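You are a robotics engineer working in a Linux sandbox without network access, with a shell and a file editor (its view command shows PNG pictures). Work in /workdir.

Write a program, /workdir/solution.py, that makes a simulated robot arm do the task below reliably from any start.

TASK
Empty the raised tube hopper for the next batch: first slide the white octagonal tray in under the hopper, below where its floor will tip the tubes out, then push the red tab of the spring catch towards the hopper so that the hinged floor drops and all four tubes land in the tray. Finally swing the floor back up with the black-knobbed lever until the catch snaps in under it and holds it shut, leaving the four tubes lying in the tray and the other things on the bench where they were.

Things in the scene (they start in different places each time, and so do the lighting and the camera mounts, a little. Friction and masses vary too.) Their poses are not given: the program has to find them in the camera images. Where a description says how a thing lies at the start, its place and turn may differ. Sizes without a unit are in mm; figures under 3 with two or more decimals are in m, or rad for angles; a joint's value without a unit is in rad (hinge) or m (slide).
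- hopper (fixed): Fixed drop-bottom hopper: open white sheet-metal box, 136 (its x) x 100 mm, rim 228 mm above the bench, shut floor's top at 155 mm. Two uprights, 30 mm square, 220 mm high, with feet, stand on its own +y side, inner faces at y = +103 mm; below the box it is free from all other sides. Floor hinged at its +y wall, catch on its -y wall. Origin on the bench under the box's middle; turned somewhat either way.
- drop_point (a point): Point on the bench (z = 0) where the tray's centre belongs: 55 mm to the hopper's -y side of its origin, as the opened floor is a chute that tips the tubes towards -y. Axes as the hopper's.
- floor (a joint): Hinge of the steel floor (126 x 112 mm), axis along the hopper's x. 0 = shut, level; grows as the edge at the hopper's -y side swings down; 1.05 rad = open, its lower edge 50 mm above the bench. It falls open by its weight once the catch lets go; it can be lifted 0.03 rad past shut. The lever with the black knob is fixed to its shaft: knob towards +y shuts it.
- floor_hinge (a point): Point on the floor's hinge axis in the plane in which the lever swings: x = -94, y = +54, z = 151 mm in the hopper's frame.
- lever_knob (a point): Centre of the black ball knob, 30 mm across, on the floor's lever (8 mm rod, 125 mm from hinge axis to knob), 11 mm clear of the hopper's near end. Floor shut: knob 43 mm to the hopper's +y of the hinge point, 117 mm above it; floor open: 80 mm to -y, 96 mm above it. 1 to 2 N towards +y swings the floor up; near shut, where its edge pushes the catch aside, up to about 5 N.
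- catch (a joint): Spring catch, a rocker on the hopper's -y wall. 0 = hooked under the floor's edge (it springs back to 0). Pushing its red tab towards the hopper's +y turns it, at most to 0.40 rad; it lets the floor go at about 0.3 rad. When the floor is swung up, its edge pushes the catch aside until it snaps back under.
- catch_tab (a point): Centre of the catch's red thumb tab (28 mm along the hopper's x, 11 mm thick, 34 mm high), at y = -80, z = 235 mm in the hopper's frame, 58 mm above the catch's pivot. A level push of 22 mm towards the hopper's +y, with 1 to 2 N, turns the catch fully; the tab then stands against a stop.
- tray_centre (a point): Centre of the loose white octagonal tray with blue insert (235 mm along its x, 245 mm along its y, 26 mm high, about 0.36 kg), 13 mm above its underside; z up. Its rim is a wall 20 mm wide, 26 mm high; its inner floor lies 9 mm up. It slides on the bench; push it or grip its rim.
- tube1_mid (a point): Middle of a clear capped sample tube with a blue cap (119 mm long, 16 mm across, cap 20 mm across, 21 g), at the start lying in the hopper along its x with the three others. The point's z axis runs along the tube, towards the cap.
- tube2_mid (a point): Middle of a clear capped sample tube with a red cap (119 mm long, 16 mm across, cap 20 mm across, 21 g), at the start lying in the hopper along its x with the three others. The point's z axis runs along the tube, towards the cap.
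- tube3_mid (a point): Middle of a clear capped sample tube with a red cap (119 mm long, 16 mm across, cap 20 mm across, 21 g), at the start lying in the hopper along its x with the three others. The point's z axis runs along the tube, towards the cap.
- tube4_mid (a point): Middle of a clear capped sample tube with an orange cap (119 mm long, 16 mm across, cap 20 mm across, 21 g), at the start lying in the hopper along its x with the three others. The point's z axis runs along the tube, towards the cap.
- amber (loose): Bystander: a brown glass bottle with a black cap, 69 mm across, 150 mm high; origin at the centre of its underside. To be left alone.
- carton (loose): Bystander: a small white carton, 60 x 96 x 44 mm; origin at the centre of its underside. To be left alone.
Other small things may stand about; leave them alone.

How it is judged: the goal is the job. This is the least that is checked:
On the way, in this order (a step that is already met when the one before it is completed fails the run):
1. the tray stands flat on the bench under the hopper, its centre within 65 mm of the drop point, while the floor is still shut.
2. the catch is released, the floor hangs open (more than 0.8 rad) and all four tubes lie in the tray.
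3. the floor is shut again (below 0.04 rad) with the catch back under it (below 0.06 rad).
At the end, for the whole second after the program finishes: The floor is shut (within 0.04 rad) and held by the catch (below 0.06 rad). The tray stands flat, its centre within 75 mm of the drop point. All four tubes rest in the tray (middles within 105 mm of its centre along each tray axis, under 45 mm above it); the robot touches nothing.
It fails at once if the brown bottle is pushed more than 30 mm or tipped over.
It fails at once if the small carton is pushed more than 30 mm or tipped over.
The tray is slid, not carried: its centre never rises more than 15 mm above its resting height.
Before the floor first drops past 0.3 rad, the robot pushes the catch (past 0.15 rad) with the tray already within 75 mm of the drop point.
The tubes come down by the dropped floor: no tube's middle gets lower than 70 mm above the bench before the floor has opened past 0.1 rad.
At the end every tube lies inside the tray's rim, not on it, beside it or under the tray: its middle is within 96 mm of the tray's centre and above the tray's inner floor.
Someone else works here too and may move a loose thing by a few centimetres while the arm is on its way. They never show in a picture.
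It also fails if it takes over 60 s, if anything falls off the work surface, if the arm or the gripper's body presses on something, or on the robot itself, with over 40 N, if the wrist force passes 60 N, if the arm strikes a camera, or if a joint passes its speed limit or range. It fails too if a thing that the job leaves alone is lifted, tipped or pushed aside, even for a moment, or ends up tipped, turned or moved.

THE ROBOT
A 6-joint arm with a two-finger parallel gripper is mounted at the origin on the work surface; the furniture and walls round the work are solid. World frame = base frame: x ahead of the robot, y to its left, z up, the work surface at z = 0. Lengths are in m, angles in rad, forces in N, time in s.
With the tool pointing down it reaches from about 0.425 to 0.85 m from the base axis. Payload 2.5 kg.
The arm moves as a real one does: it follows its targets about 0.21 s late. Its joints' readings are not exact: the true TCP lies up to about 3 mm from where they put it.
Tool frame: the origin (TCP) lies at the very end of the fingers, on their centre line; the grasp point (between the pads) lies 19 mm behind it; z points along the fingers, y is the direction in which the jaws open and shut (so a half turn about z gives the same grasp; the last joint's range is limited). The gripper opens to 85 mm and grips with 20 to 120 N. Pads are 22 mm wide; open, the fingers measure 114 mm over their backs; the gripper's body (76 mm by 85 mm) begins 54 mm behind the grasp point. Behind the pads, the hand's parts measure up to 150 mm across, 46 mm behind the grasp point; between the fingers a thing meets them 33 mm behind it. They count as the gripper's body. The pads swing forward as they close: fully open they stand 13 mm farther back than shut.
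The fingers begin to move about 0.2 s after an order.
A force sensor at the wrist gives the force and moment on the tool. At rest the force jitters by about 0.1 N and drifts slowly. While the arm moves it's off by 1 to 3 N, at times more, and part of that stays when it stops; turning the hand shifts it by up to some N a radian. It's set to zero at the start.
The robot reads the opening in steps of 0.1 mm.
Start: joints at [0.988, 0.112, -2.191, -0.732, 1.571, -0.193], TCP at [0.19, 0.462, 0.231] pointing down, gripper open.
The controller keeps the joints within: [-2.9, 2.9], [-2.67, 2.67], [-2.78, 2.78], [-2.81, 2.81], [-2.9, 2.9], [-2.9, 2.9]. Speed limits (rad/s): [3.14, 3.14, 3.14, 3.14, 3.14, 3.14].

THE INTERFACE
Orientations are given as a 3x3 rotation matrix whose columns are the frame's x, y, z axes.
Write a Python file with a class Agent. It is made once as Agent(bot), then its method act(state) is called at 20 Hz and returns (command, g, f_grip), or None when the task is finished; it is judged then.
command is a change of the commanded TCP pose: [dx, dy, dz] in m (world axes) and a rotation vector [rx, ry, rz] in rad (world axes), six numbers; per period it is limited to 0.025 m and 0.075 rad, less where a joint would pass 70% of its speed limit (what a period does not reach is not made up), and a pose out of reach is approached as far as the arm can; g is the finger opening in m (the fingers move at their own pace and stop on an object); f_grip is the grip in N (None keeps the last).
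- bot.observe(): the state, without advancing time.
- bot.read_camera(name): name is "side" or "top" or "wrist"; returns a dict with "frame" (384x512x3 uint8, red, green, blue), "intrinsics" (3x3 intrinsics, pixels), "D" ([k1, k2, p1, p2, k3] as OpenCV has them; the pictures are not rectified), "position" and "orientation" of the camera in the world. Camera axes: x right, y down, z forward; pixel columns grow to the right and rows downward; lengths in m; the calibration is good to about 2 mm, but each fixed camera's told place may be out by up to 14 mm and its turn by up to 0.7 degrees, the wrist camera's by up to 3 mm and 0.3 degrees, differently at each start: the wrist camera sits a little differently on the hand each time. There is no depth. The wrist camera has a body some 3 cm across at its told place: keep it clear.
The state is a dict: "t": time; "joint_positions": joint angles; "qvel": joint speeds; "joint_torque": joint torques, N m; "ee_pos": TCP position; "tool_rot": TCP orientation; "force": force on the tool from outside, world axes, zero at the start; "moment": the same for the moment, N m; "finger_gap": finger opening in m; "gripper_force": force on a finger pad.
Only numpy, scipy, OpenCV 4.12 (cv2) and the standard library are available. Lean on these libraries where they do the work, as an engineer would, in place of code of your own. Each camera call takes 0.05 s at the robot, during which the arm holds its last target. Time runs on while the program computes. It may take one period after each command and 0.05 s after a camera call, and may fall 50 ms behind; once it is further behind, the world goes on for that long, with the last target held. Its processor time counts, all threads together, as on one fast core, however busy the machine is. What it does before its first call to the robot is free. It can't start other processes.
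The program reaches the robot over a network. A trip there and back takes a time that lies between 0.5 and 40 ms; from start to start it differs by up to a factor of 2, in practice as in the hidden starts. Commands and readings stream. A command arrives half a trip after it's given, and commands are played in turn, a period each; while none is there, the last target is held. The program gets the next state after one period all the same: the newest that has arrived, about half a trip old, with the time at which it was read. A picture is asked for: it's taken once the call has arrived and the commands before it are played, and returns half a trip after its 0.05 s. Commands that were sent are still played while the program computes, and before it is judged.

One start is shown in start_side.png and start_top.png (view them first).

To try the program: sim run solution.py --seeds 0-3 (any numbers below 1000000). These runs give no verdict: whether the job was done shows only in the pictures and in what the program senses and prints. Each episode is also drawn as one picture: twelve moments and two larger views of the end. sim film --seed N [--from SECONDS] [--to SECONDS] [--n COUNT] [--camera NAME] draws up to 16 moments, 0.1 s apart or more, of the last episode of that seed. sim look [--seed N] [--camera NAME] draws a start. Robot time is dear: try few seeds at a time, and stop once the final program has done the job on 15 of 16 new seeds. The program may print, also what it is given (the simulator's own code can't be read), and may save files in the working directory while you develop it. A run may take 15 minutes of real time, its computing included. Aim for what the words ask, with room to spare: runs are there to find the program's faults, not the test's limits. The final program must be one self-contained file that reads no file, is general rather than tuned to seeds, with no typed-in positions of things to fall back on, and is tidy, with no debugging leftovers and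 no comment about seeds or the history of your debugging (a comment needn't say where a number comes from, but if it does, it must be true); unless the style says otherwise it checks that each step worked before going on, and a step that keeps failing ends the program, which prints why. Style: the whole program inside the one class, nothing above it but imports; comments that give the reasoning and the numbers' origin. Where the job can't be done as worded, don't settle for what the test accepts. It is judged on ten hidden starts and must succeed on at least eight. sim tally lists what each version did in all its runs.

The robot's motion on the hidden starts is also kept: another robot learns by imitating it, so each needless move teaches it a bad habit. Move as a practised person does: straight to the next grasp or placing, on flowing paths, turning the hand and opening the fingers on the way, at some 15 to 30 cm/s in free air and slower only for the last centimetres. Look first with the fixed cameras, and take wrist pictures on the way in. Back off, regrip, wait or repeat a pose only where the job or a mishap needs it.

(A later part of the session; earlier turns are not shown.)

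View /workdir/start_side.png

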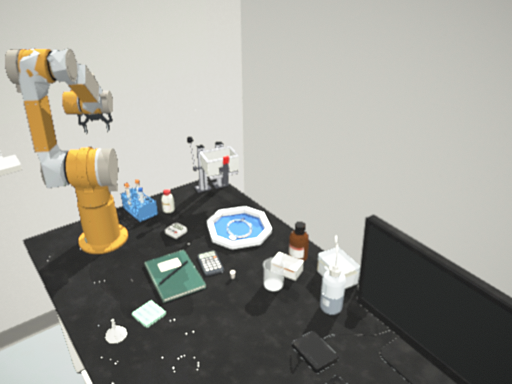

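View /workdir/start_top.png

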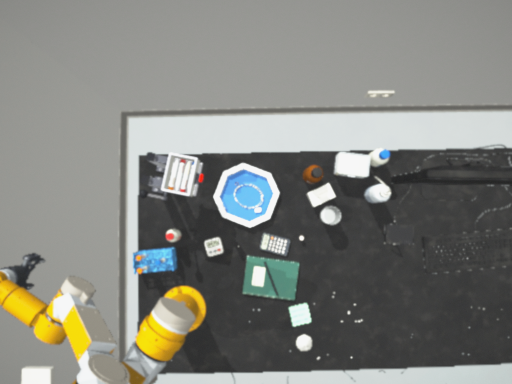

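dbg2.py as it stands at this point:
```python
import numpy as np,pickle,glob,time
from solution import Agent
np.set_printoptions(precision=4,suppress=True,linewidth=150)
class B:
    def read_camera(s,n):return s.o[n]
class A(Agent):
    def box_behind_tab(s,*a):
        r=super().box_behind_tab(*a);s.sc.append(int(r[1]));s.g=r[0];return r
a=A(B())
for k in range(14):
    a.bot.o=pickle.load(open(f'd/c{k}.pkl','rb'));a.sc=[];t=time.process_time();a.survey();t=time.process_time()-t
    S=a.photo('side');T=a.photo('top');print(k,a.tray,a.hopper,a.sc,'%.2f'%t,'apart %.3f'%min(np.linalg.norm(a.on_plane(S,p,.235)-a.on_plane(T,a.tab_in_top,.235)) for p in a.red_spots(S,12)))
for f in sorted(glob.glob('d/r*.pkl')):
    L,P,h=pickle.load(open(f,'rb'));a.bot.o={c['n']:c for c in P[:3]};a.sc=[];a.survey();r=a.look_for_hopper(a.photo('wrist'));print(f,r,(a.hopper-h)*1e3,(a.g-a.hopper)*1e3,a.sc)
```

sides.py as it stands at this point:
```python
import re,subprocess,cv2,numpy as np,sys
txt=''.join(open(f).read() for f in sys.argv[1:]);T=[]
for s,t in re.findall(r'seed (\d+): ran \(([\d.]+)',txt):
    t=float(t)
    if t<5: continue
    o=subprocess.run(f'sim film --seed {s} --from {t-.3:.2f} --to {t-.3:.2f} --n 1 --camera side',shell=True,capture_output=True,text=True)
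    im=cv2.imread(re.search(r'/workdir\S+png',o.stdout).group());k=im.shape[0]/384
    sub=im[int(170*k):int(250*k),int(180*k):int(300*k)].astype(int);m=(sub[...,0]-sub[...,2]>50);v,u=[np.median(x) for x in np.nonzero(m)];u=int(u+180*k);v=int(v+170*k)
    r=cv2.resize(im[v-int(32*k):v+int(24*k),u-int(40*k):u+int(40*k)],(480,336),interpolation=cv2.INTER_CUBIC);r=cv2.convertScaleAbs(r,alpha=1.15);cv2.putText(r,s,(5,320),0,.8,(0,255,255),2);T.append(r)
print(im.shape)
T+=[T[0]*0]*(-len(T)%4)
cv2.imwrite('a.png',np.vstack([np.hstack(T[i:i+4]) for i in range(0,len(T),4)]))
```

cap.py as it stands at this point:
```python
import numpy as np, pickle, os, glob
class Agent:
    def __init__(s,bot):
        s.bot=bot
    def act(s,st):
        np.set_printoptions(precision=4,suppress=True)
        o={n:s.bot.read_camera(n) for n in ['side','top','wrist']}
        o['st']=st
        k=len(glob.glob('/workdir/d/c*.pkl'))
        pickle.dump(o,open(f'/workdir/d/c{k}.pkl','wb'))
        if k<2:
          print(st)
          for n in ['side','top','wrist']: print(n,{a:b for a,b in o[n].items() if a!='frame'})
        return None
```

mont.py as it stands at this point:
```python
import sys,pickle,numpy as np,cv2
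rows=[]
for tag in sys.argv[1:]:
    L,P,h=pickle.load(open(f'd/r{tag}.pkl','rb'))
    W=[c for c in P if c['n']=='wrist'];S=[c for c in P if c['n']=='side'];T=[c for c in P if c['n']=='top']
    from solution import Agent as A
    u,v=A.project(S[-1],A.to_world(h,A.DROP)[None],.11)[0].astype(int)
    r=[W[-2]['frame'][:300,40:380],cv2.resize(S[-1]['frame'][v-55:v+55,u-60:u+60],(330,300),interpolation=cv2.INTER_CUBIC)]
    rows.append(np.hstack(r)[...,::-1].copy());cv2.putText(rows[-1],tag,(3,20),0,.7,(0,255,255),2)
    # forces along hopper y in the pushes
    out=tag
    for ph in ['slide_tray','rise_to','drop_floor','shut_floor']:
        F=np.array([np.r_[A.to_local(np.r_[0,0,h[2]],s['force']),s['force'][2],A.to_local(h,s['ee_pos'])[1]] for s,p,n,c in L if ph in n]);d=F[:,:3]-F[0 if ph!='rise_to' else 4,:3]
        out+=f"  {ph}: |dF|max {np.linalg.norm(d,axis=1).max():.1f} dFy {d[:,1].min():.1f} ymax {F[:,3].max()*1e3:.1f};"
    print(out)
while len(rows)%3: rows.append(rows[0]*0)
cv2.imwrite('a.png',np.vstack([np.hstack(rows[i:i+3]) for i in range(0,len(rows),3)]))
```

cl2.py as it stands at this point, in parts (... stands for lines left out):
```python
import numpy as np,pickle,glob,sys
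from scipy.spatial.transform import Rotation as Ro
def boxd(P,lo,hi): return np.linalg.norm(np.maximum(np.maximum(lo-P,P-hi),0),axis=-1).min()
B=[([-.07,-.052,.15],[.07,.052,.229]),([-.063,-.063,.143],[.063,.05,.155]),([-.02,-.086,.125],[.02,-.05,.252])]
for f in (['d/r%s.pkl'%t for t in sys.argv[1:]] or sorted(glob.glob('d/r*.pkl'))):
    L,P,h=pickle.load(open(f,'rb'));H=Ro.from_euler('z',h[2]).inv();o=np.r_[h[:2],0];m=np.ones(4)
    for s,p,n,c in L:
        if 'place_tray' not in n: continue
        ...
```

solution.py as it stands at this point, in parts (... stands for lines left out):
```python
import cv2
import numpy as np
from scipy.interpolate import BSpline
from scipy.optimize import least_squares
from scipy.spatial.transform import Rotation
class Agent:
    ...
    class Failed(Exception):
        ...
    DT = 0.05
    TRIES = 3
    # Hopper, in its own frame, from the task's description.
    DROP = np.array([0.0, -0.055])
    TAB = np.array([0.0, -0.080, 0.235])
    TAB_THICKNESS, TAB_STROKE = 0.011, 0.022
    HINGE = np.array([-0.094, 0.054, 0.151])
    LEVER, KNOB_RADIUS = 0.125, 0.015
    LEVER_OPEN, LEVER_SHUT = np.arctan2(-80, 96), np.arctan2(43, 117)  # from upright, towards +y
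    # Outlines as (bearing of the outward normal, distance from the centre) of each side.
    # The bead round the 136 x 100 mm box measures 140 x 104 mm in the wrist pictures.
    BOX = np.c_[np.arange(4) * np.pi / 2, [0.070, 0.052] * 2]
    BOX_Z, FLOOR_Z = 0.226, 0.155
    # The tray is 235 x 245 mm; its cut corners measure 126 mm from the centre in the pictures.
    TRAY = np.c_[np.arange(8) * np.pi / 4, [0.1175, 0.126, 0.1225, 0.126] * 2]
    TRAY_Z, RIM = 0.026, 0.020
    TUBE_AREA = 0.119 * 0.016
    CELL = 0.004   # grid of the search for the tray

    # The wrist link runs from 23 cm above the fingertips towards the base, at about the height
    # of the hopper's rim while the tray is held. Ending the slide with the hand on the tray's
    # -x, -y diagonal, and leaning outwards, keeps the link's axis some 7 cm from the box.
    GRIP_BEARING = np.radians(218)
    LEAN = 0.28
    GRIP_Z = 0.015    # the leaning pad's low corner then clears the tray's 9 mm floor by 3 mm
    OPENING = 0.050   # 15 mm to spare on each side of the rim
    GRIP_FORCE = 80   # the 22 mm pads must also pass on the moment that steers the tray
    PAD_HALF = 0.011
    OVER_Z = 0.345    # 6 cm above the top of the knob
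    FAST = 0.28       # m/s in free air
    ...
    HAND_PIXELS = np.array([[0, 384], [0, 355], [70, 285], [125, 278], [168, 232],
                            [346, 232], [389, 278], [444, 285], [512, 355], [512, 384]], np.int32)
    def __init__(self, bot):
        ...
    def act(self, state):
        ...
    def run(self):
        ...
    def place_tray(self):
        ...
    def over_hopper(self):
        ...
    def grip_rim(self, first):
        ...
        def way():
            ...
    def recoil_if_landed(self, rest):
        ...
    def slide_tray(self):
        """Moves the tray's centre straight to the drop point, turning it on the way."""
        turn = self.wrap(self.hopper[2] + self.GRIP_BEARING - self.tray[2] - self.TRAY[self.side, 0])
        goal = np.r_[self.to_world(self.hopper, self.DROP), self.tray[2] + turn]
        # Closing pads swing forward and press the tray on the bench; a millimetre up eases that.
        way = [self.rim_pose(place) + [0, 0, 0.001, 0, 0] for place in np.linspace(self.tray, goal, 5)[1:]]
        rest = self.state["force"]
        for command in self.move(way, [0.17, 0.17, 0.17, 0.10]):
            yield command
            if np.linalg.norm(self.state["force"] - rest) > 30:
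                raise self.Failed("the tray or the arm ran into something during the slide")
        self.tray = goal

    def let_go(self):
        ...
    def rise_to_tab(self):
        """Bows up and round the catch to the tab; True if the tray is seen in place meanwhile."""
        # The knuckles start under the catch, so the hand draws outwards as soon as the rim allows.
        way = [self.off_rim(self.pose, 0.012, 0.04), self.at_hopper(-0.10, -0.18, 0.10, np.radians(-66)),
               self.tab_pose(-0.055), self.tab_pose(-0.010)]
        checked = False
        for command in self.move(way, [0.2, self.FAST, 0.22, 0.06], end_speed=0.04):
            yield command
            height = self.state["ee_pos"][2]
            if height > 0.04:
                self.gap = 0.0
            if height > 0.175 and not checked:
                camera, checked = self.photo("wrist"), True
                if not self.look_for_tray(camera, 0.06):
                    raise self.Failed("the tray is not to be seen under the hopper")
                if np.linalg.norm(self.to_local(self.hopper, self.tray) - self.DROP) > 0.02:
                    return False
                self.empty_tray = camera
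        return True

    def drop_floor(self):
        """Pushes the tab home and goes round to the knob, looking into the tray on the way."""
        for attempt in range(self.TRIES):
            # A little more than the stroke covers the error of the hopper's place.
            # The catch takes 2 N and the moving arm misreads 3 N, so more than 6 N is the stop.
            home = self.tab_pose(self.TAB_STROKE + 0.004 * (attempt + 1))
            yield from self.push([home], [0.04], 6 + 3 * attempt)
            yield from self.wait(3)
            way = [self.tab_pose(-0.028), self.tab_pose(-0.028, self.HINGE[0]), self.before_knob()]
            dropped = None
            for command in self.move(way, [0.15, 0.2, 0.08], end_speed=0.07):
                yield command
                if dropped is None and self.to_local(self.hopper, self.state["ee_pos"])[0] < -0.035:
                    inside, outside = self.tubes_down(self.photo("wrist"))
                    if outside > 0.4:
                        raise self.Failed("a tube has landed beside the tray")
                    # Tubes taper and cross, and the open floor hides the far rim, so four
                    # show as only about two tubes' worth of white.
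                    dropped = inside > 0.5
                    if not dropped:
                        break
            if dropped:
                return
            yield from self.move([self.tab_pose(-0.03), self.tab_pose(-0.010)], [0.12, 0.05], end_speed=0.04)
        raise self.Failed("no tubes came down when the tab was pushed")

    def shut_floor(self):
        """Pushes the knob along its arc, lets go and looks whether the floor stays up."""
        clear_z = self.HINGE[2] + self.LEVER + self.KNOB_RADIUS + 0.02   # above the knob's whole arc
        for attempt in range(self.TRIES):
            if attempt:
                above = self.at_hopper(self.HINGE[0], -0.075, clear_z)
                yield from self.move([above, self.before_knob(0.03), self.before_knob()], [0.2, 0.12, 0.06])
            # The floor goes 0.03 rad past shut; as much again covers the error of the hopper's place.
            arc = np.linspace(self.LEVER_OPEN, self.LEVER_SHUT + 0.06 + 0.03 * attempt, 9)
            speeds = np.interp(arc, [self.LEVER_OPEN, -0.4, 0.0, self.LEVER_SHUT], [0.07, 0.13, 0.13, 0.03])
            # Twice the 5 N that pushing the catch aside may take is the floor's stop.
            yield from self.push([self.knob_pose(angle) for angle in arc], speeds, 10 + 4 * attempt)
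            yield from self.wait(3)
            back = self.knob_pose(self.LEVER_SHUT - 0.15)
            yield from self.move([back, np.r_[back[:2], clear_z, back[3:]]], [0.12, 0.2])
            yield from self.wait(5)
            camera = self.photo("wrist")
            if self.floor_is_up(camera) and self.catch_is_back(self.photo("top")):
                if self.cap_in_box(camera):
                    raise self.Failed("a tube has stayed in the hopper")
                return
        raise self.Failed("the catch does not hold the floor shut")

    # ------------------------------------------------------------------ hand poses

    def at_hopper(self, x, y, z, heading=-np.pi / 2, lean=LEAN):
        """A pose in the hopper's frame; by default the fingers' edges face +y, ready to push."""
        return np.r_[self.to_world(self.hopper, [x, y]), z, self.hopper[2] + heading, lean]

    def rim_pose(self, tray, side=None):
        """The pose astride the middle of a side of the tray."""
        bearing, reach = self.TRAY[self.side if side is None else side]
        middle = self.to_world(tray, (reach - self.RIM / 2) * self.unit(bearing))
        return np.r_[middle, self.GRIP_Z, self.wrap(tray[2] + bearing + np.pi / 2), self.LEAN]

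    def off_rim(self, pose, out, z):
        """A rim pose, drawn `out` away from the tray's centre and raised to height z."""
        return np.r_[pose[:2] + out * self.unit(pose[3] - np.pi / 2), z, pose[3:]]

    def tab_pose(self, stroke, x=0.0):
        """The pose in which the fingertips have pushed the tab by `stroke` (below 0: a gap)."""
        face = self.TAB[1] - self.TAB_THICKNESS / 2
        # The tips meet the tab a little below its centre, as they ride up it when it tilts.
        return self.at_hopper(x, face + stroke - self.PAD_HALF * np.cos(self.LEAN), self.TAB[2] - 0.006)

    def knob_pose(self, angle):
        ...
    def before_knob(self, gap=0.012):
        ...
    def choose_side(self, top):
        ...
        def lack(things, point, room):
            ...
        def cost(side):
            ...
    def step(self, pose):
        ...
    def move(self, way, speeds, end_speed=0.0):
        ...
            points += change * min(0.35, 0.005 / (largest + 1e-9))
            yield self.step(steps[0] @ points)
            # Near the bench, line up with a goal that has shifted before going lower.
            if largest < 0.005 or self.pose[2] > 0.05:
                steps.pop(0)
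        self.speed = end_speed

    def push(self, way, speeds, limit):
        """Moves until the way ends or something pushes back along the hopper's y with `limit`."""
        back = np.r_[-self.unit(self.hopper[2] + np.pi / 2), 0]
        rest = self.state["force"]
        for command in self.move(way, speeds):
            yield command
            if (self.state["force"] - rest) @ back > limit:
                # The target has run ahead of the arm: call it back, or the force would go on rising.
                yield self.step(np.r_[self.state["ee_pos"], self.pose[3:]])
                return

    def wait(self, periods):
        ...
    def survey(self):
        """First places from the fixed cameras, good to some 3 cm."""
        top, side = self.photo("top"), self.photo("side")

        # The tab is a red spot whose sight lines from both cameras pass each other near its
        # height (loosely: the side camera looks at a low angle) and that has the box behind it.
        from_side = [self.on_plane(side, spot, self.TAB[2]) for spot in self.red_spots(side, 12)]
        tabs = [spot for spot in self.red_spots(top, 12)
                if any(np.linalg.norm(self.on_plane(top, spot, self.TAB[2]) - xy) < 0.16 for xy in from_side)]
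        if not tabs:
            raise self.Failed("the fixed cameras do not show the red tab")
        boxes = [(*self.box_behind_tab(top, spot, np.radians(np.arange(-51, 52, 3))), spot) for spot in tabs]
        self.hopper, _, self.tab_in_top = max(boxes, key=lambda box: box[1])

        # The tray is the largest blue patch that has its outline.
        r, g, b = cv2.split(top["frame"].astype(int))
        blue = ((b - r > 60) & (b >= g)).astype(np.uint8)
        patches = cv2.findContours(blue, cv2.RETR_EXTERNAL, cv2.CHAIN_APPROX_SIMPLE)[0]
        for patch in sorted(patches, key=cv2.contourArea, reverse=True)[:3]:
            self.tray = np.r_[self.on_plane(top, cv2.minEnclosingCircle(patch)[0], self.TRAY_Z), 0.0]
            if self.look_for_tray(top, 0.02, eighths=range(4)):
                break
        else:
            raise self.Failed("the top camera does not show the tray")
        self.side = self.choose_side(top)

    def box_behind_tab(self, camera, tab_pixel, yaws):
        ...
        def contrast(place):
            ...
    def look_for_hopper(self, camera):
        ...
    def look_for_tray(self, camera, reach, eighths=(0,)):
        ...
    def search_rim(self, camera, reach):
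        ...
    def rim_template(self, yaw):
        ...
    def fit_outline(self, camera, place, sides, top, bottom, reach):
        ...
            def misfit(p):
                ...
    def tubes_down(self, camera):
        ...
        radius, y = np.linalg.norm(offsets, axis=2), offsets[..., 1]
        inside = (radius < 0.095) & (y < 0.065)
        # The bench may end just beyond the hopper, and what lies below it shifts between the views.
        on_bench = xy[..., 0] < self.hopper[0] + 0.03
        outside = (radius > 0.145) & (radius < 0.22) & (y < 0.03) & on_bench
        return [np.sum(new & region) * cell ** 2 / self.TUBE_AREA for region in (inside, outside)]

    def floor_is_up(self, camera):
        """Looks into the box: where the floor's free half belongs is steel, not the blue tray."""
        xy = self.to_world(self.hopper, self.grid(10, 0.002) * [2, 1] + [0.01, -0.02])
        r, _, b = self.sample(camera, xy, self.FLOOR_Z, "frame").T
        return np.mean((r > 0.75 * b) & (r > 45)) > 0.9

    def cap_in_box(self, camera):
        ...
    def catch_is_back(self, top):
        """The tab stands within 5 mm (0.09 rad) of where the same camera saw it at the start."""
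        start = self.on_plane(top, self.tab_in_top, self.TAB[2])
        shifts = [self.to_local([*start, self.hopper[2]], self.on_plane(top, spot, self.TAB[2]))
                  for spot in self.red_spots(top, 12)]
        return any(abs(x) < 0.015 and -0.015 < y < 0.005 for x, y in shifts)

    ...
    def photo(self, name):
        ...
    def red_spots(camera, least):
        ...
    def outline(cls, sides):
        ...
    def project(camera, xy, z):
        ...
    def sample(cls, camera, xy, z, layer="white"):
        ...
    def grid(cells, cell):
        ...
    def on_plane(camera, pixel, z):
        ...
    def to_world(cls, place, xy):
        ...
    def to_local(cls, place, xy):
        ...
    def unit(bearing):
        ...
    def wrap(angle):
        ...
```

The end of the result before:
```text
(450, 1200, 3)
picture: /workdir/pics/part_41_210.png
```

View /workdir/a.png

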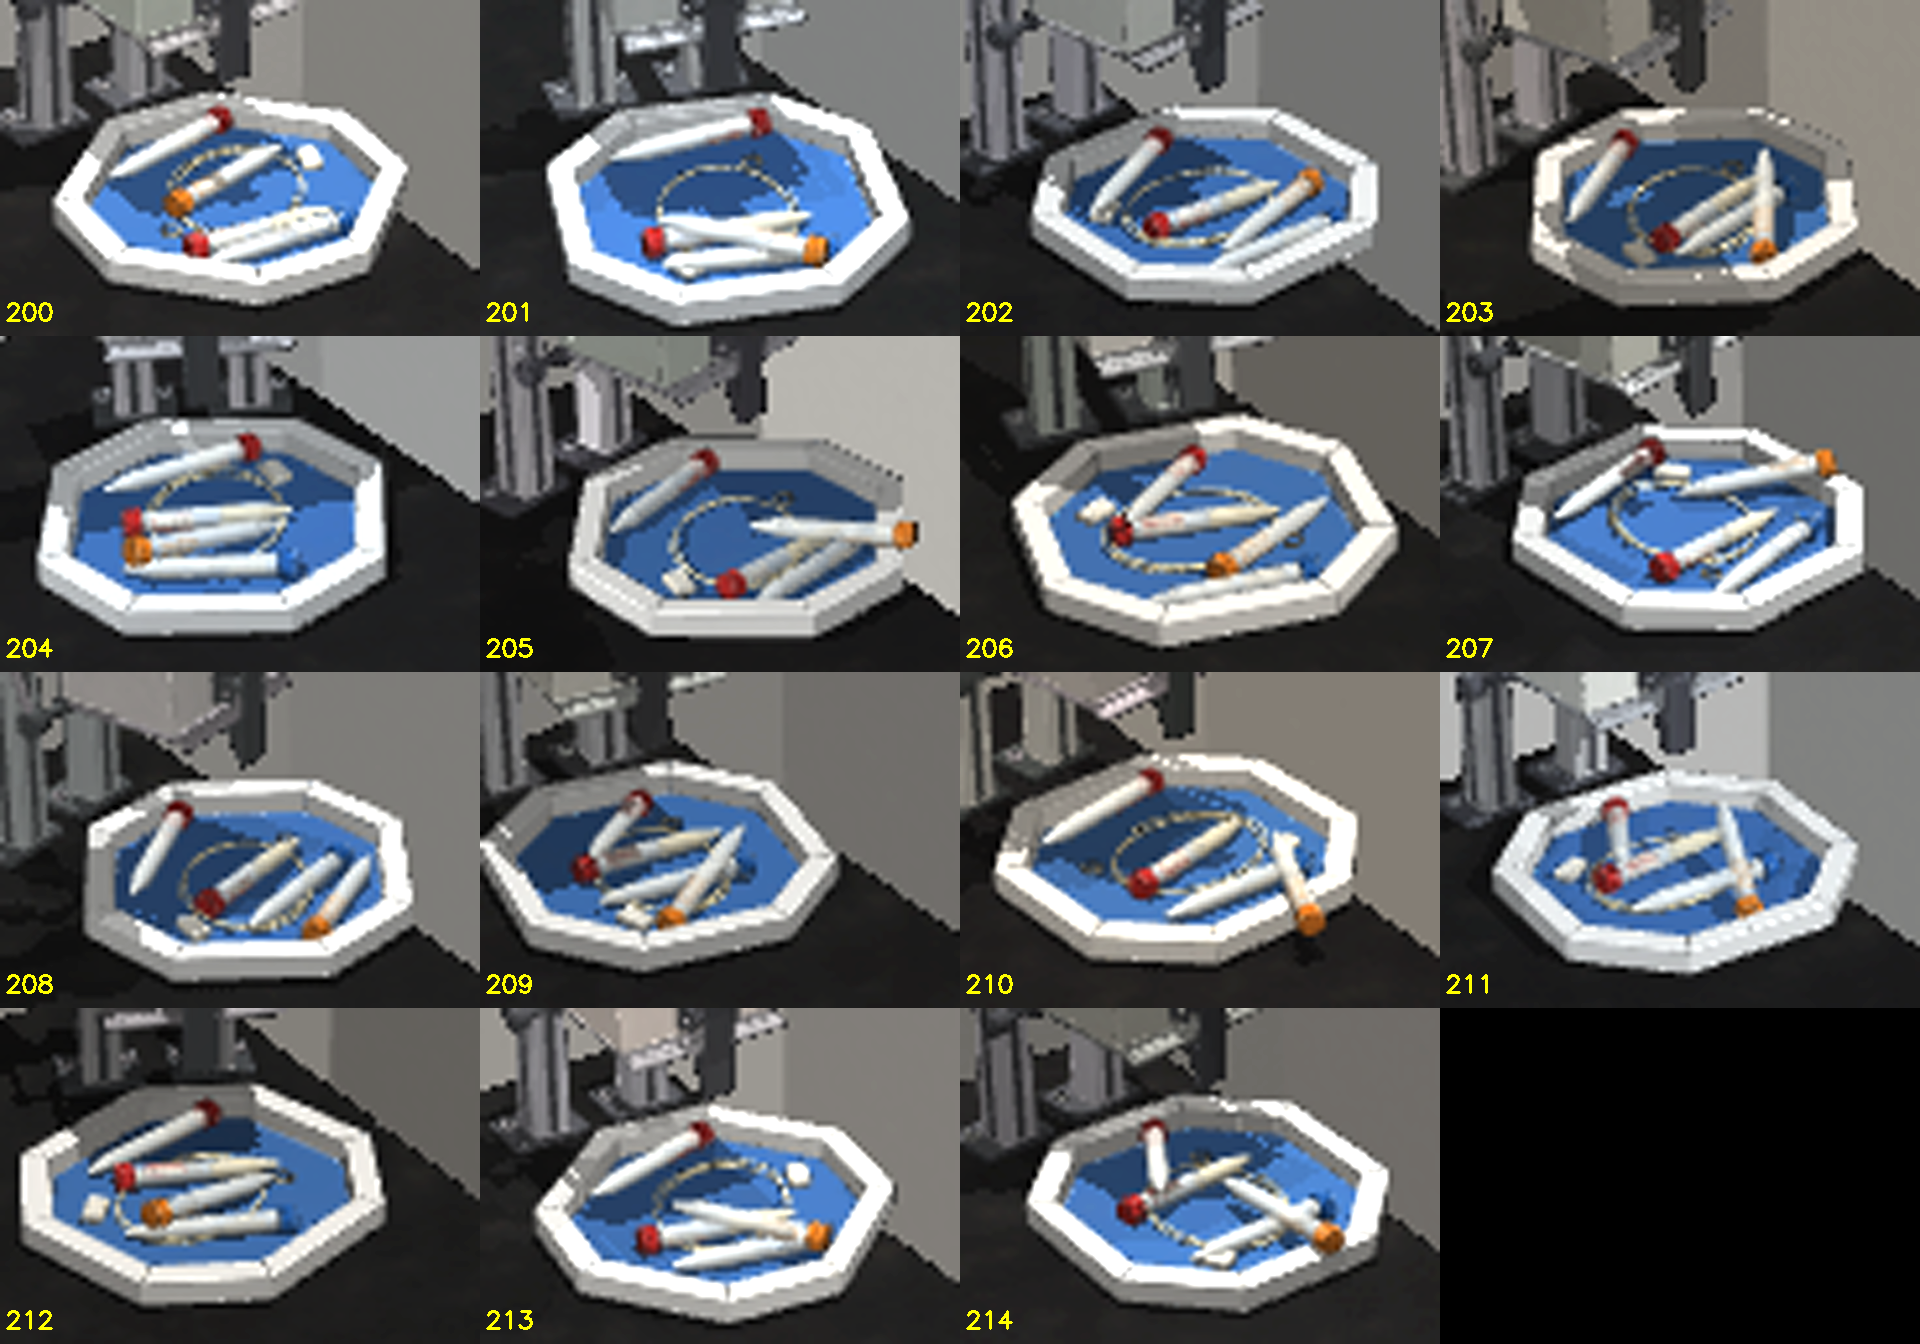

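```bash
cd /workdir; cat > cl4.py <<'E'
import numpy as np
from scipy.spatial.transform import Rotation as Ro
def boxd(P,lo,hi): return np.linalg.norm(np.maximum(np.maximum(lo-P,P-hi),0),axis=-1).min()
B=[([-.07,-.052,.15],[.07,.052,.229]),([-.063,-.01,.045],[.063,.05,.155]),([-.02,-.086,.125],[.02,-.05,.252]),([-.11,-.041,.232],[-.079,-.011,.262])]
def cl(xy,z,hd,lean):
    m=np.ones(3)
    for yaw,h in [(-30,(.46,-.08)),(0,(.5,-.07)),(28,(.57,-.01)),(25,(.52,-.1))]:
        H=Ro.from_euler('z',yaw,degrees=True);h=np.r_[h,0]
        p=h+H.apply([*xy,z]);R=Ro.from_euler('ZYX',[np.radians(hd+yaw),lean,np.pi]).as_matrix();zz=R[:,2]
        w=p-.2328*zz;q1=np.arctan2(w[1],w[0])-np.arcsin(.0957/np.hypot(*w[:2]));n=np.array([-np.sin(q1),np.cos(q1),0])
        l=np.cross(n,zz);l/=np.linalg.norm(l);l*=np.sign(l@w)
        link=w-np.linspace(0,.227,40)[:,None]*l;axis=p-np.linspace(.08,.26,20)[:,None]*zz
        kn=np.array([[x,y,z] for x in(-.018,0,.018) for y in np.linspace(-.07,.07,9) for z in(-.055,-.08,-.1)])@R.T+p
        m=np.minimum(m,[min(boxd(H.inv().apply(X-h),np.array(a),np.array(b)) for a,b in B) for X in(link,axis,kn)])
    return (m*1e3).round().astype(int)
for hd,lean in [(-90,.28),(-90,.4),(-90,.5),(-75,.4),(-75,.5),(-60,.4),(-60,.5)]:
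    print(hd,lean,*[cl(np.array([0,-.07])+.105*np.array([np.cos(b),np.sin(b)]),.035,hd,lean) for b in np.radians([-160,-135,-90,-60,-45,-20])])
for b in [218,222,225]:
    print(b,cl(np.array([0,-.07])+.1075*np.array([np.cos(np.radians(b)),np.sin(np.radians(b))]),.016,b+90,.28))
E
python3 cl4.py
```

```text
-90 0.28 [52 88 27] [56 98 64] [ 52 112  93] [ 46 103  80] [40 98 64] [30 88 27]
-90 0.4 [67 95 37] [ 75 106  71] [ 77 121  99] [ 64 112  86] [ 56 106  71] [41 95 37]
-90 0.5 [ 80 100  45] [ 92 113  76] [100 129 105] [ 81 120  92] [ 70 113  76] [ 52 100  45]
-75 0.4 [59 88 20] [ 72 101  55] [ 82 120  92] [ 69 114  92] [ 62 109  82] [ 49 101  55]
-75 0.5 [73 91 27] [ 90 107  60] [ 98 128  97] [ 86 121  97] [ 78 117  87] [ 61 107  60]
-60 0.4 [51 79  8] [68 95 37] [ 75 117  79] [ 69 114  92] [ 63 111  89] [ 57 101  70]
-60 0.5 [66 82 13] [ 86 100  44] [ 91 124  85] [ 85 121  98] [ 80 119  94] [ 71 109  75]
218 [26 87 17]
222 [25 88 19]
225 [25 88 20]
```

```bash
cd /workdir; python3 - <<'E'
exec(open('ed.py').read())
s=s.replace("self.DROP","self.AIM")
sub("    # Outlines as (bearing",'''    # The last tube down the chute skips over the others towards -y, while those that roll back
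    # are held by the rim; so the tray is given 15 mm more room on the -y side.
    AIM = DROP + [0.0, -0.015]
    # Outlines as (bearing''')
sub("np.radians(218)","np.radians(222)")
sub("some 7 cm from the box","7 cm or more from the box")
sub("self.at_hopper(-0.10, -0.18, 0.10, np.radians(-66))","self.at_hopper(-0.09, -0.185, 0.10, np.radians(-62))")
sub("Moves the tray's centre straight to the drop point,","Moves the tray's centre straight to its place under the hopper,")
sub("height > 0.175 and","height > 0.20 and")
sub('''        return self.at_hopper(x, face + stroke - self.PAD_HALF * np.cos(self.LEAN), self.TAB[2] - 0.006)
''','''        # With the hand nearly upright, the wrist camera sees the tray's -y rim and beyond.
        return self.at_hopper(x, face + stroke - self.PAD_HALF, self.TAB[2] - 0.005, lean=0.12)
''')
rep("    def drop_floor","    def shut_floor",'''    def drop_floor(self):
        """Pushes the tab home; ends just short of the knob, with the tubes seen in the tray."""
        for attempt in range(self.TRIES):
            # A little more than the stroke covers the error of the hopper's place.
            # The catch takes 2 N and the moving arm misreads 3 N, so more than 6 N is the stop.
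            home = self.tab_pose(self.TAB_STROKE + 0.004 * (attempt + 1))
            yield from self.push([home], [0.04], 6 + 3 * attempt)
            yield from self.wait(3)
            dropped, cap = yield from self.go_to_knob([self.tab_pose(-0.028)], [0.15])
            if dropped:
                break
            yield from self.move([self.tab_pose(-0.03), self.tab_pose(-0.010)], [0.12, 0.05], end_speed=0.04)
        else:
            raise self.Failed("no tubes came down when the tab was pushed")
        for _ in range(self.TRIES):
            if cap is None:
                break
            yield from self.nudge_in(cap)
            lead = [self.pose + [0, 0, 0.04, 0, 0], self.at_hopper(-0.04, -0.17, 0.21, lean=0.12)]
            _, cap = yield from self.go_to_knob(lead, [0.15, self.FAST])
        if cap is not None:
            raise self.Failed("a tube stays propped on the tray's rim")

    def go_to_knob(self, lead, speeds):
        """Goes round the box's corner, looking into the tray, and breaks off if that is not right.

        Returns whether the tubes are down, and the place of a cap that lies on the rim, if any.
        """
        way = lead + [self.tab_pose(-0.028, self.HINGE[0]), self.before_knob()]
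        camera = None
        for command in self.move(way, speeds + [0.2, 0.08], end_speed=0.07):
            yield command
            hand = self.state["ee_pos"]
            if camera is None and hand[2] > 0.2 and self.to_local(self.hopper, hand)[0] < -0.035:
                camera = self.photo("wrist")
                inside, outside = self.tubes_down(camera)
                if outside > 0.4:
                    raise self.Failed("a tube has landed beside the tray")
                # Tubes taper and cross, and the open floor hides the far rim, so four
                # show as only about two tubes' worth of white.
                dropped, cap = inside > 0.4, self.cap_on_rim(camera)
                if not dropped or cap is not None:
                    break
        return dropped, cap

    def nudge_in(self, cap):
        """Pushes a cap off the rim towards the tray's centre, the fingertips passing over the rim."""
        outward = (cap - self.tray[:2]) / np.linalg.norm(cap - self.tray[:2])

        def pose(out, z):
            # This heading and lean keep the wrist link's axis 6 cm from the hopper round the near rim.
            return np.r_[cap + out * outward, z, self.hopper[2] - np.radians(75), 0.5]

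        level = self.TRAY_Z + 0.010   # the height of the cap's axis
        touch = 0.018                 # half a cap's length and half a fingertip's width
        end = touch - self.beyond_tray(cap) - self.RIM - 0.022
        way = [pose(0.06, 0.15), pose(0.05, level + 0.012), pose(touch + 0.015, level), pose(end, level)]
        yield from self.push(way, [self.FAST, 0.12, 0.06, 0.05], 12, np.r_[outward, 0])
        yield from self.wait(3)

''')
sub('''    def push(self, way, speeds, limit):
        """Moves until the way ends or something pushes back along the hopper's y with `limit`."""
        back = np.r_[-self.unit(self.hopper[2] + np.pi / 2), 0]
''','''    def push(self, way, speeds, limit, back=None):
        """Moves until the way ends or the force along `back` (the hopper's -y) has risen by `limit`."""
        if back is None:
            back = np.r_[-self.unit(self.hopper[2] + np.pi / 2), 0]
''')
sub("    def floor_is_up",'''    def cap_on_rim(self, camera):
        """The place of a red or orange cap that lies on or over the near half of the rim, or None."""
        cell = 0.003
        offsets = self.grid(60, cell)
        xy = self.to_world(self.hopper, offsets + self.AIM)
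        r, g, b = np.moveaxis(self.sample(camera, xy, self.TRAY_Z + 0.010, "frame"), 2, 0)
        near = (np.linalg.norm(offsets, axis=2) < 0.18) & (offsets[..., 1] < -0.02)
        coloured = (r > 1.25 * g) & (r - b > 50) & near
        count, labels = cv2.connectedComponents(coloured.astype(np.uint8))
        patches = [xy[labels == i] for i in range(1, count)]
        caps = [patch.mean(0) for patch in patches if len(patch) * cell ** 2 > self.CAP_AREA / 2]
        return next((cap for cap in caps if self.beyond_tray(cap) > -self.RIM), None)

    def beyond_tray(self, xy):
        """How far a point lies outside the tray's outline."""
        return np.max(self.to_local(self.tray, xy) @ self.unit(self.TRAY[:, 0]) - self.TRAY[:, 1])

    def floor_is_up''')
sub("    TUBE_AREA = 0.119 * 0.016\n","    TUBE_AREA, CAP_AREA = 0.119 * 0.016, 0.020 * 0.012   # seen from the side\n")
sub("> 60e-6","> self.CAP_AREA / 4")
sub("within 5 mm (0.09 rad)","within 7 mm (0.12 rad)");sub("y < 0.005 for","y < 0.007 for")
rep('        """First places from the fixed','        # The tray is the largest','''        """First places from the top camera, good to some 3 cm."""
        top = self.photo("top")

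        # Of the red spots, the tab is the one with the white box behind it.
        yaws = np.radians(np.arange(-51, 52, 3))
        boxes = [(*self.box_behind_tab(top, spot, yaws), spot) for spot in self.red_spots(top, 12)]
        if not boxes:
            raise self.Failed("the top camera does not show the red tab")
        self.hopper, _, self.tab_in_top = max(boxes, key=lambda box: box[1])

''')
sub("np.arange(-51, 52, 3)","np.arange(-60, 61, 3)")
save()
t=open('tail.txt').read()
t=t.replace("s.DROP","s.AIM").replace("    def act(s,st):","""    def cap_on_rim(s,c):
        r=super().cap_on_rim(c)
        if r is not None: print('  CAP',s.to_local(s.hopper,r)-s.AIM,s.beyond_tray(r))
        return r
    def act(s,st):""")
open('tail.txt','w').write(t)
E
sed -i "s/range(14)/range(15)/; s/;S=a.photo.*//; s/^    S=a.photo('side').*/    print(k,a.hopper,a.sc,'%.2f'%t)/" dbg2.py; python3 dbg2.py
cat > fault.txt <<'E'
Agent.AIM=Agent.DROP+[0,0.008]
E
cat solution.py tail.txt fault.txt > fault.py; sim run fault.py --seeds 205,207,210,214 | grep -v "tray True"
```

```text
0 [0.5346 0.0311 0.0524] [556, 3626, 1240] 0.46
1 [ 0.5493 -0.0601 -0.0524] [425, 4145] 0.29
2 [ 0.5902 -0.0287  0.3665] [418, 4523] 0.30
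3 [ 0.5755 -0.0293  0.2618] [323, 3881] 0.08
4 [0.5686 0.0048 0.2618] [526, 4542] 0.22
5 [ 0.5581 -0.0244  0.2094] [584, 4537] 0.23
6 [0.5368 0.0125 0.    ] [379, 4532] 0.07
7 [ 0.5166 -0.0513 -0.2618] [382, 5377, 1306] 0.21
8 [ 0.5714 -0.0114  0.3665] [612, 3796, 975] 0.26
9 [0.5627 0.0033 0.1571] [485, 3997] 0.19
10 [ 0.5509 -0.0116  0.3665] [449, 3570] 0.22
11 [ 0.499  -0.1238 -0.2094] [384, 5339] 0.21
12 [ 0.5237  0.0267 -0.0524] [397, 4821] 0.28
13 [ 0.4968  0.0169 -0.3665] [294, 5107] 0.10
14 [ 0.5793 -0.0019  0.4712] [362, 4078] 0.09
d/r5747.pkl True [0. 0. 0.] [-1.5022 -0.8933 25.3641] [462, 5642, 1066, 5760]
d/r6087.pkl True [-0.003   0.0027  0.0504] [ 0.0078 -1.8459 16.4135] [334, 4463, 1043, 5177]
d/r6583.pkl True [ 0.8075 -2.0736 -1.4095] [0.8718 1.8225 0.5531] [414, 5340, 5760]
d/r6785.pkl True [-0.0021  0.004  -0.0901] [ 0.5471 -0.7126  7.4236] [467, 4200, 5346]
d/r6797.pkl True [-0.4336 -0.1157 -1.6083] [ 2.4195 -0.7949 -8.9273] [483, 3998, 4297]
d/r6965.pkl True [ 0.0002  0.0026 -0.0084] [  2.1453  -1.2172 -17.5188] [372, 4816, 5760]
d/r7195.pkl True [-0.1943 -0.0436 -2.6448] [ 1.6402 -1.585  16.2544] [601, 3799, 976, 4051]
d/r7718.pkl True [-0.0006  0.0236  0.3217] [-0.0695  0.1732 13.7673] [465, 4259, 5251]
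d/r8250.pkl True [-0.1156 -0.1697 -2.6498] [-1.567  -0.7369 46.9223] [464, 3560, 4167]
d/r8535.pkl True [-0.0015  0.0028  0.0326] [ 0.9278 -0.9079  1.2671] [316, 5272, 637, 4594]
d/r9292.pkl True [-0.0025  0.0002 -0.062 ] [  1.2484  -1.731  -19.9754] [291, 5066, 4320]
d/r9863.pkl True [ 0.664  -0.208  -2.0202] [ 1.4651 -0.6659 -9.4391] [428, 4141, 3749]
d/r9951.pkl True [0. 0. 0.] [ 0.1336 -1.1326  5.0382] [502, 4910, 890, 5312]
seed 205: ran (21.91 s, 0.06 s of it while the program computed)
  peaks (forces smoothed over 0.04 s; joint_speed as a share of its limit): {'wrist_N': 8.41, 'joint_speed': 0.44}; upsets: ['tray was moved 21 mm at 4.5 s']
  printed:
      t=3.02 hopper [ 0.5558 -0.0525  0.2494] q=0.90 True eye [0.0299 0.0085]
      tubes [1.5646 0.    ]
      CAP [ 0.054  -0.1035] -0.0025021828749316327
      tubes [1.7253 0.    ]
      floor True
      catch True [-0.1625  0.1958]
    Done: tubes tipped into the tray, floor shut and caught.
    log 6634 t=20.4
seed 207: ran (17.27 s, 0.07 s of it while the program computed)
  peaks (forces smoothed over 0.04 s; joint_speed as a share of its limit): {'wrist_N': 12.51, 'joint_speed': 0.24}; upsets: ['tray was moved 16 mm at 3.9 s']
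  printed:
      t=2.92 hopper [ 0.5423 -0.0286  0.2421] q=0.90 True eye [0.0156 0.0127]
      tubes [1.8718 0.    ]
      floor True
      catch True [-0.3889  0.2141]
    Done: tubes tipped into the tray, floor shut and caught.
    log 5424 t=15.7
seed 210: ran (21.95 s, 0.07 s of it while the program computed)
  peaks (forces smoothed over 0.04 s; joint_speed as a share of its limit): {'wrist_N': 9.26, 'joint_speed': 0.32}; upsets: ['tray was moved 23 mm at 4.7 s']
  printed:
      t=3.13 hopper [ 0.5447 -0.0745  0.1964] q=0.83 True eye [ 0.0286 -0.0051]
      tubes [1.8577 0.    ]
      CAP [-0.0266 -0.1305] 0.014321226966917094
      tubes [0.9359 0.    ]
      floor True
      catch True [-0.2708  0.5312]
    Done: tubes tipped into the tray, floor shut and caught.
    log 6366 t=20.4
seed 214: ran (18.0 s)
  peaks (forces smoothed over 0.04 s; joint_speed as a share of its limit): {'wrist_N': 6.56, 'joint_speed': 0.24}; upsets: ['tray was moved 24 mm at 4.3 s']
  printed:
      t=2.91 hopper [ 0.5253 -0.0332  0.129 ] q=0.99 True eye [0.0281 0.006 ]
      tubes [1.1723 0.    ]
      floor True
      catch True [-0.2227  0.1943]
    Done: tubes tipped into the tray, floor shut and caught.
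    log 7246 t=16.5
seed 205 drawn, picture: /workdir/pics/film_58_205.png
seed 207 drawn, picture: /workdir/pics/film_58_207.png
seed 210 drawn, picture: /workdir/pics/film_58_210.png
seed 214 drawn, picture: /workdir/pics/film_58_214.png
4 run
```

```bash
cd /workdir; python3 - <<'E'
import pickle,numpy as np,cv2
from solution import Agent as A
R=[]
for tag in ['6634','6366','5424','7246']:
    L,P,h=pickle.load(open(f'd/r{tag}.pkl','rb'))
    W=[c for c in P if c['n']=='wrist'];S=[c for c in P if c['n']=='side']
    b=[c for c in W if 'rise' in (c['ph'] or '')][-1];d=[c for c in W if 'go_to' in (c['ph'] or '')]
    u,v=A.project(S[-1],A.to_world(h,A.DROP)[None],.05)[0].astype(int)
    R.append(np.hstack([b['frame'],d[0]['frame'],d[-1]['frame'],cv2.resize(S[-1]['frame'][v-45:v+45,u-60:u+60],(512,384),interpolation=cv2.INTER_CUBIC)]))
    if len(d)>1:
        F=np.array([s['force'] for s,p,n,c in L if 'nudge' in n]);print(tag,'dF',np.abs(F-F[0]).max(0).round(1),'max cmd',max(np.linalg.norm(c[0][:3]) for s,p,n,c in L if c),max(np.linalg.norm(c[0][3:]) for s,p,n,c in L if c))
cv2.imwrite('a.png',np.vstack(R)[...,::-1])
E
sed -i "s/if 'place_tray' not in n: continue/if 'place_tray' not in n and 'nudge' not in n: continue/" cl2.py; python3 cl2.py 6634 6366 5424 7246; sim film --seed 210 --from 12.2 --to 17.5 --n 12 --camera side
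```

View /workdir/a.png

```text
6634 dF [3.1 3.8 2.7] max cmd 0.014159262781792659 0.03414027364512043
6366 dF [1.6 1.8 2.3] max cmd 0.013962969029769743 0.034201050470015745
d/r6634.pkl yaw 14 link axis, tool axis, knuckle, camera [ 73.  72.   6. 116.]
d/r6366.pkl yaw 11 link axis, tool axis, knuckle, camera [ 76.  74.   9. 119.]
d/r5424.pkl yaw 14 link axis, tool axis, knuckle, camera [ 77.  74.   8. 119.]
d/r7246.pkl yaw 7 link axis, tool axis, knuckle, camera [ 80.  73.   8. 119.]
picture: /workdir/pics/part_42_210.png
```

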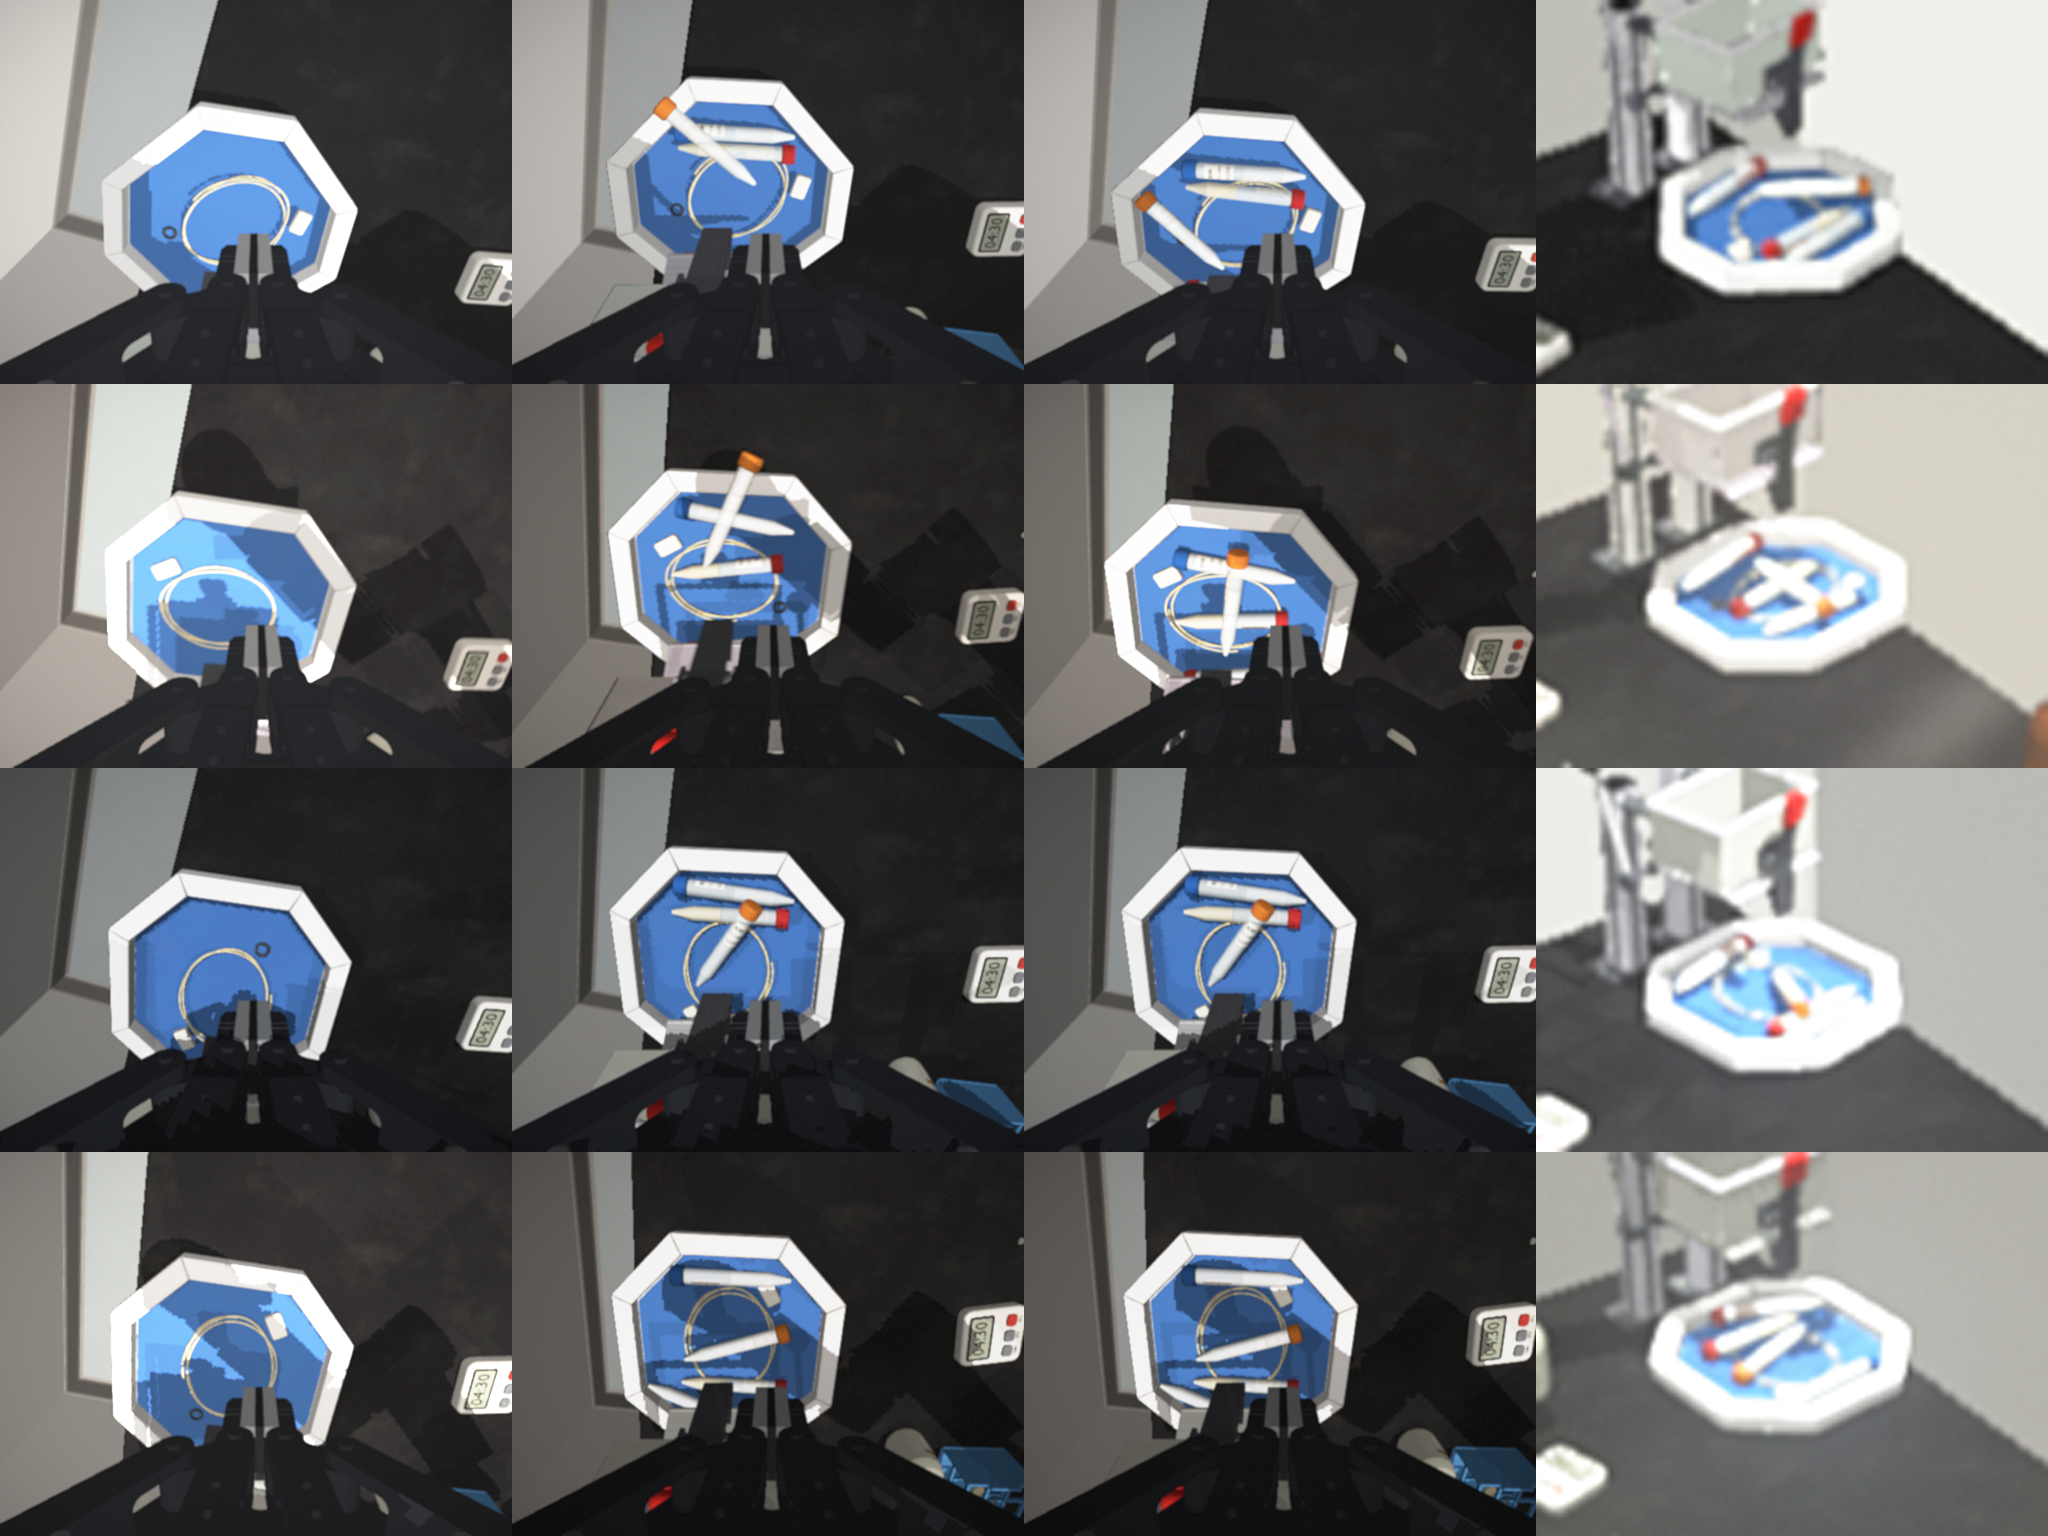

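```bash
cd /workdir; python3 - <<'E'
exec(open('ed.py').read())
sub("def go_to_knob(self, lead, speeds):","def go_to_knob(self, lead, speeds, dropped=False):")
sub("self.go_to_knob(lead, [0.15, self.FAST])","self.go_to_knob(lead, [0.15, self.FAST], dropped=True)")
sub('''                # Tubes taper and cross, and the open floor hides the far rim, so four
                # show as only about two tubes' worth of white.
                dropped, cap = inside > 0.4, self.cap_on_rim(camera)
''','''                # Tubes taper and cross, and the hand hides the far side of the tray, so four
                # show as only one or two tubes' worth of white; an empty tray shows none.
                dropped, cap = dropped or inside > 0.25, self.cap_on_rim(camera)
''')
save()
E
md5sum solution.py; sim run solution.py --seeds 300-307 > f2.txt; grep -v drawn f2.txt | grep -v printed | sed 's/(forces smoothed.*limit)//'; python3 sides.py f2.txt
```

View /workdir/a.png

```text
8aacc96c63c7930e7da163768e08b1ac  solution.py
seed 300: ran (17.29 s, 0.12 s of it while the program computed)
  peaks : {'wrist_N': 6.7, 'joint_speed': 0.25}; upsets: ['tray was moved 15 mm at 4.3 s']
    Done: tubes tipped into the tray, floor shut and caught.
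seed 301: ran (18.03 s, 0.07 s of it while the program computed)
  peaks : {'wrist_N': 16.01, 'joint_speed': 0.24}; upsets: ['tray was moved 23 mm at 4.8 s']
    Done: tubes tipped into the tray, floor shut and caught.
seed 302: ran (17.26 s, 0.09 s of it while the program computed)
  peaks : {'wrist_N': 9.29, 'joint_speed': 0.25}; upsets: ['tray was moved 35 mm at 4.2 s']
    Done: tubes tipped into the tray, floor shut and caught.
seed 303: ran (17.86 s)
  peaks : {'wrist_N': 7.56, 'joint_speed': 0.25}
    Done: tubes tipped into the tray, floor shut and caught.
seed 304: ran (18.12 s)
  peaks : {'wrist_N': 12.14, 'joint_speed': 0.25}
    Done: tubes tipped into the tray, floor shut and caught.
seed 305: ran (17.03 s, 0.07 s of it while the program computed)
  peaks : {'wrist_N': 9.65, 'joint_speed': 0.27}; upsets: ['tray was moved 32 mm at 3.8 s']
    Done: tubes tipped into the tray, floor shut and caught.
seed 306: ran (18.45 s, 0.15 s of it while the program computed)
  peaks : {'wrist_N': 9.55, 'joint_speed': 0.23}; upsets: ['tray was moved 31 mm at 4.2 s']
    Done: tubes tipped into the tray, floor shut and caught.
seed 307: ran (17.51 s, 0.05 s of it while the program computed)
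  peaks : {'wrist_N': 8.11, 'joint_speed': 0.25}
    Done: tubes tipped into the tray, floor shut and caught.
8 run
(450, 1200, 3)
```

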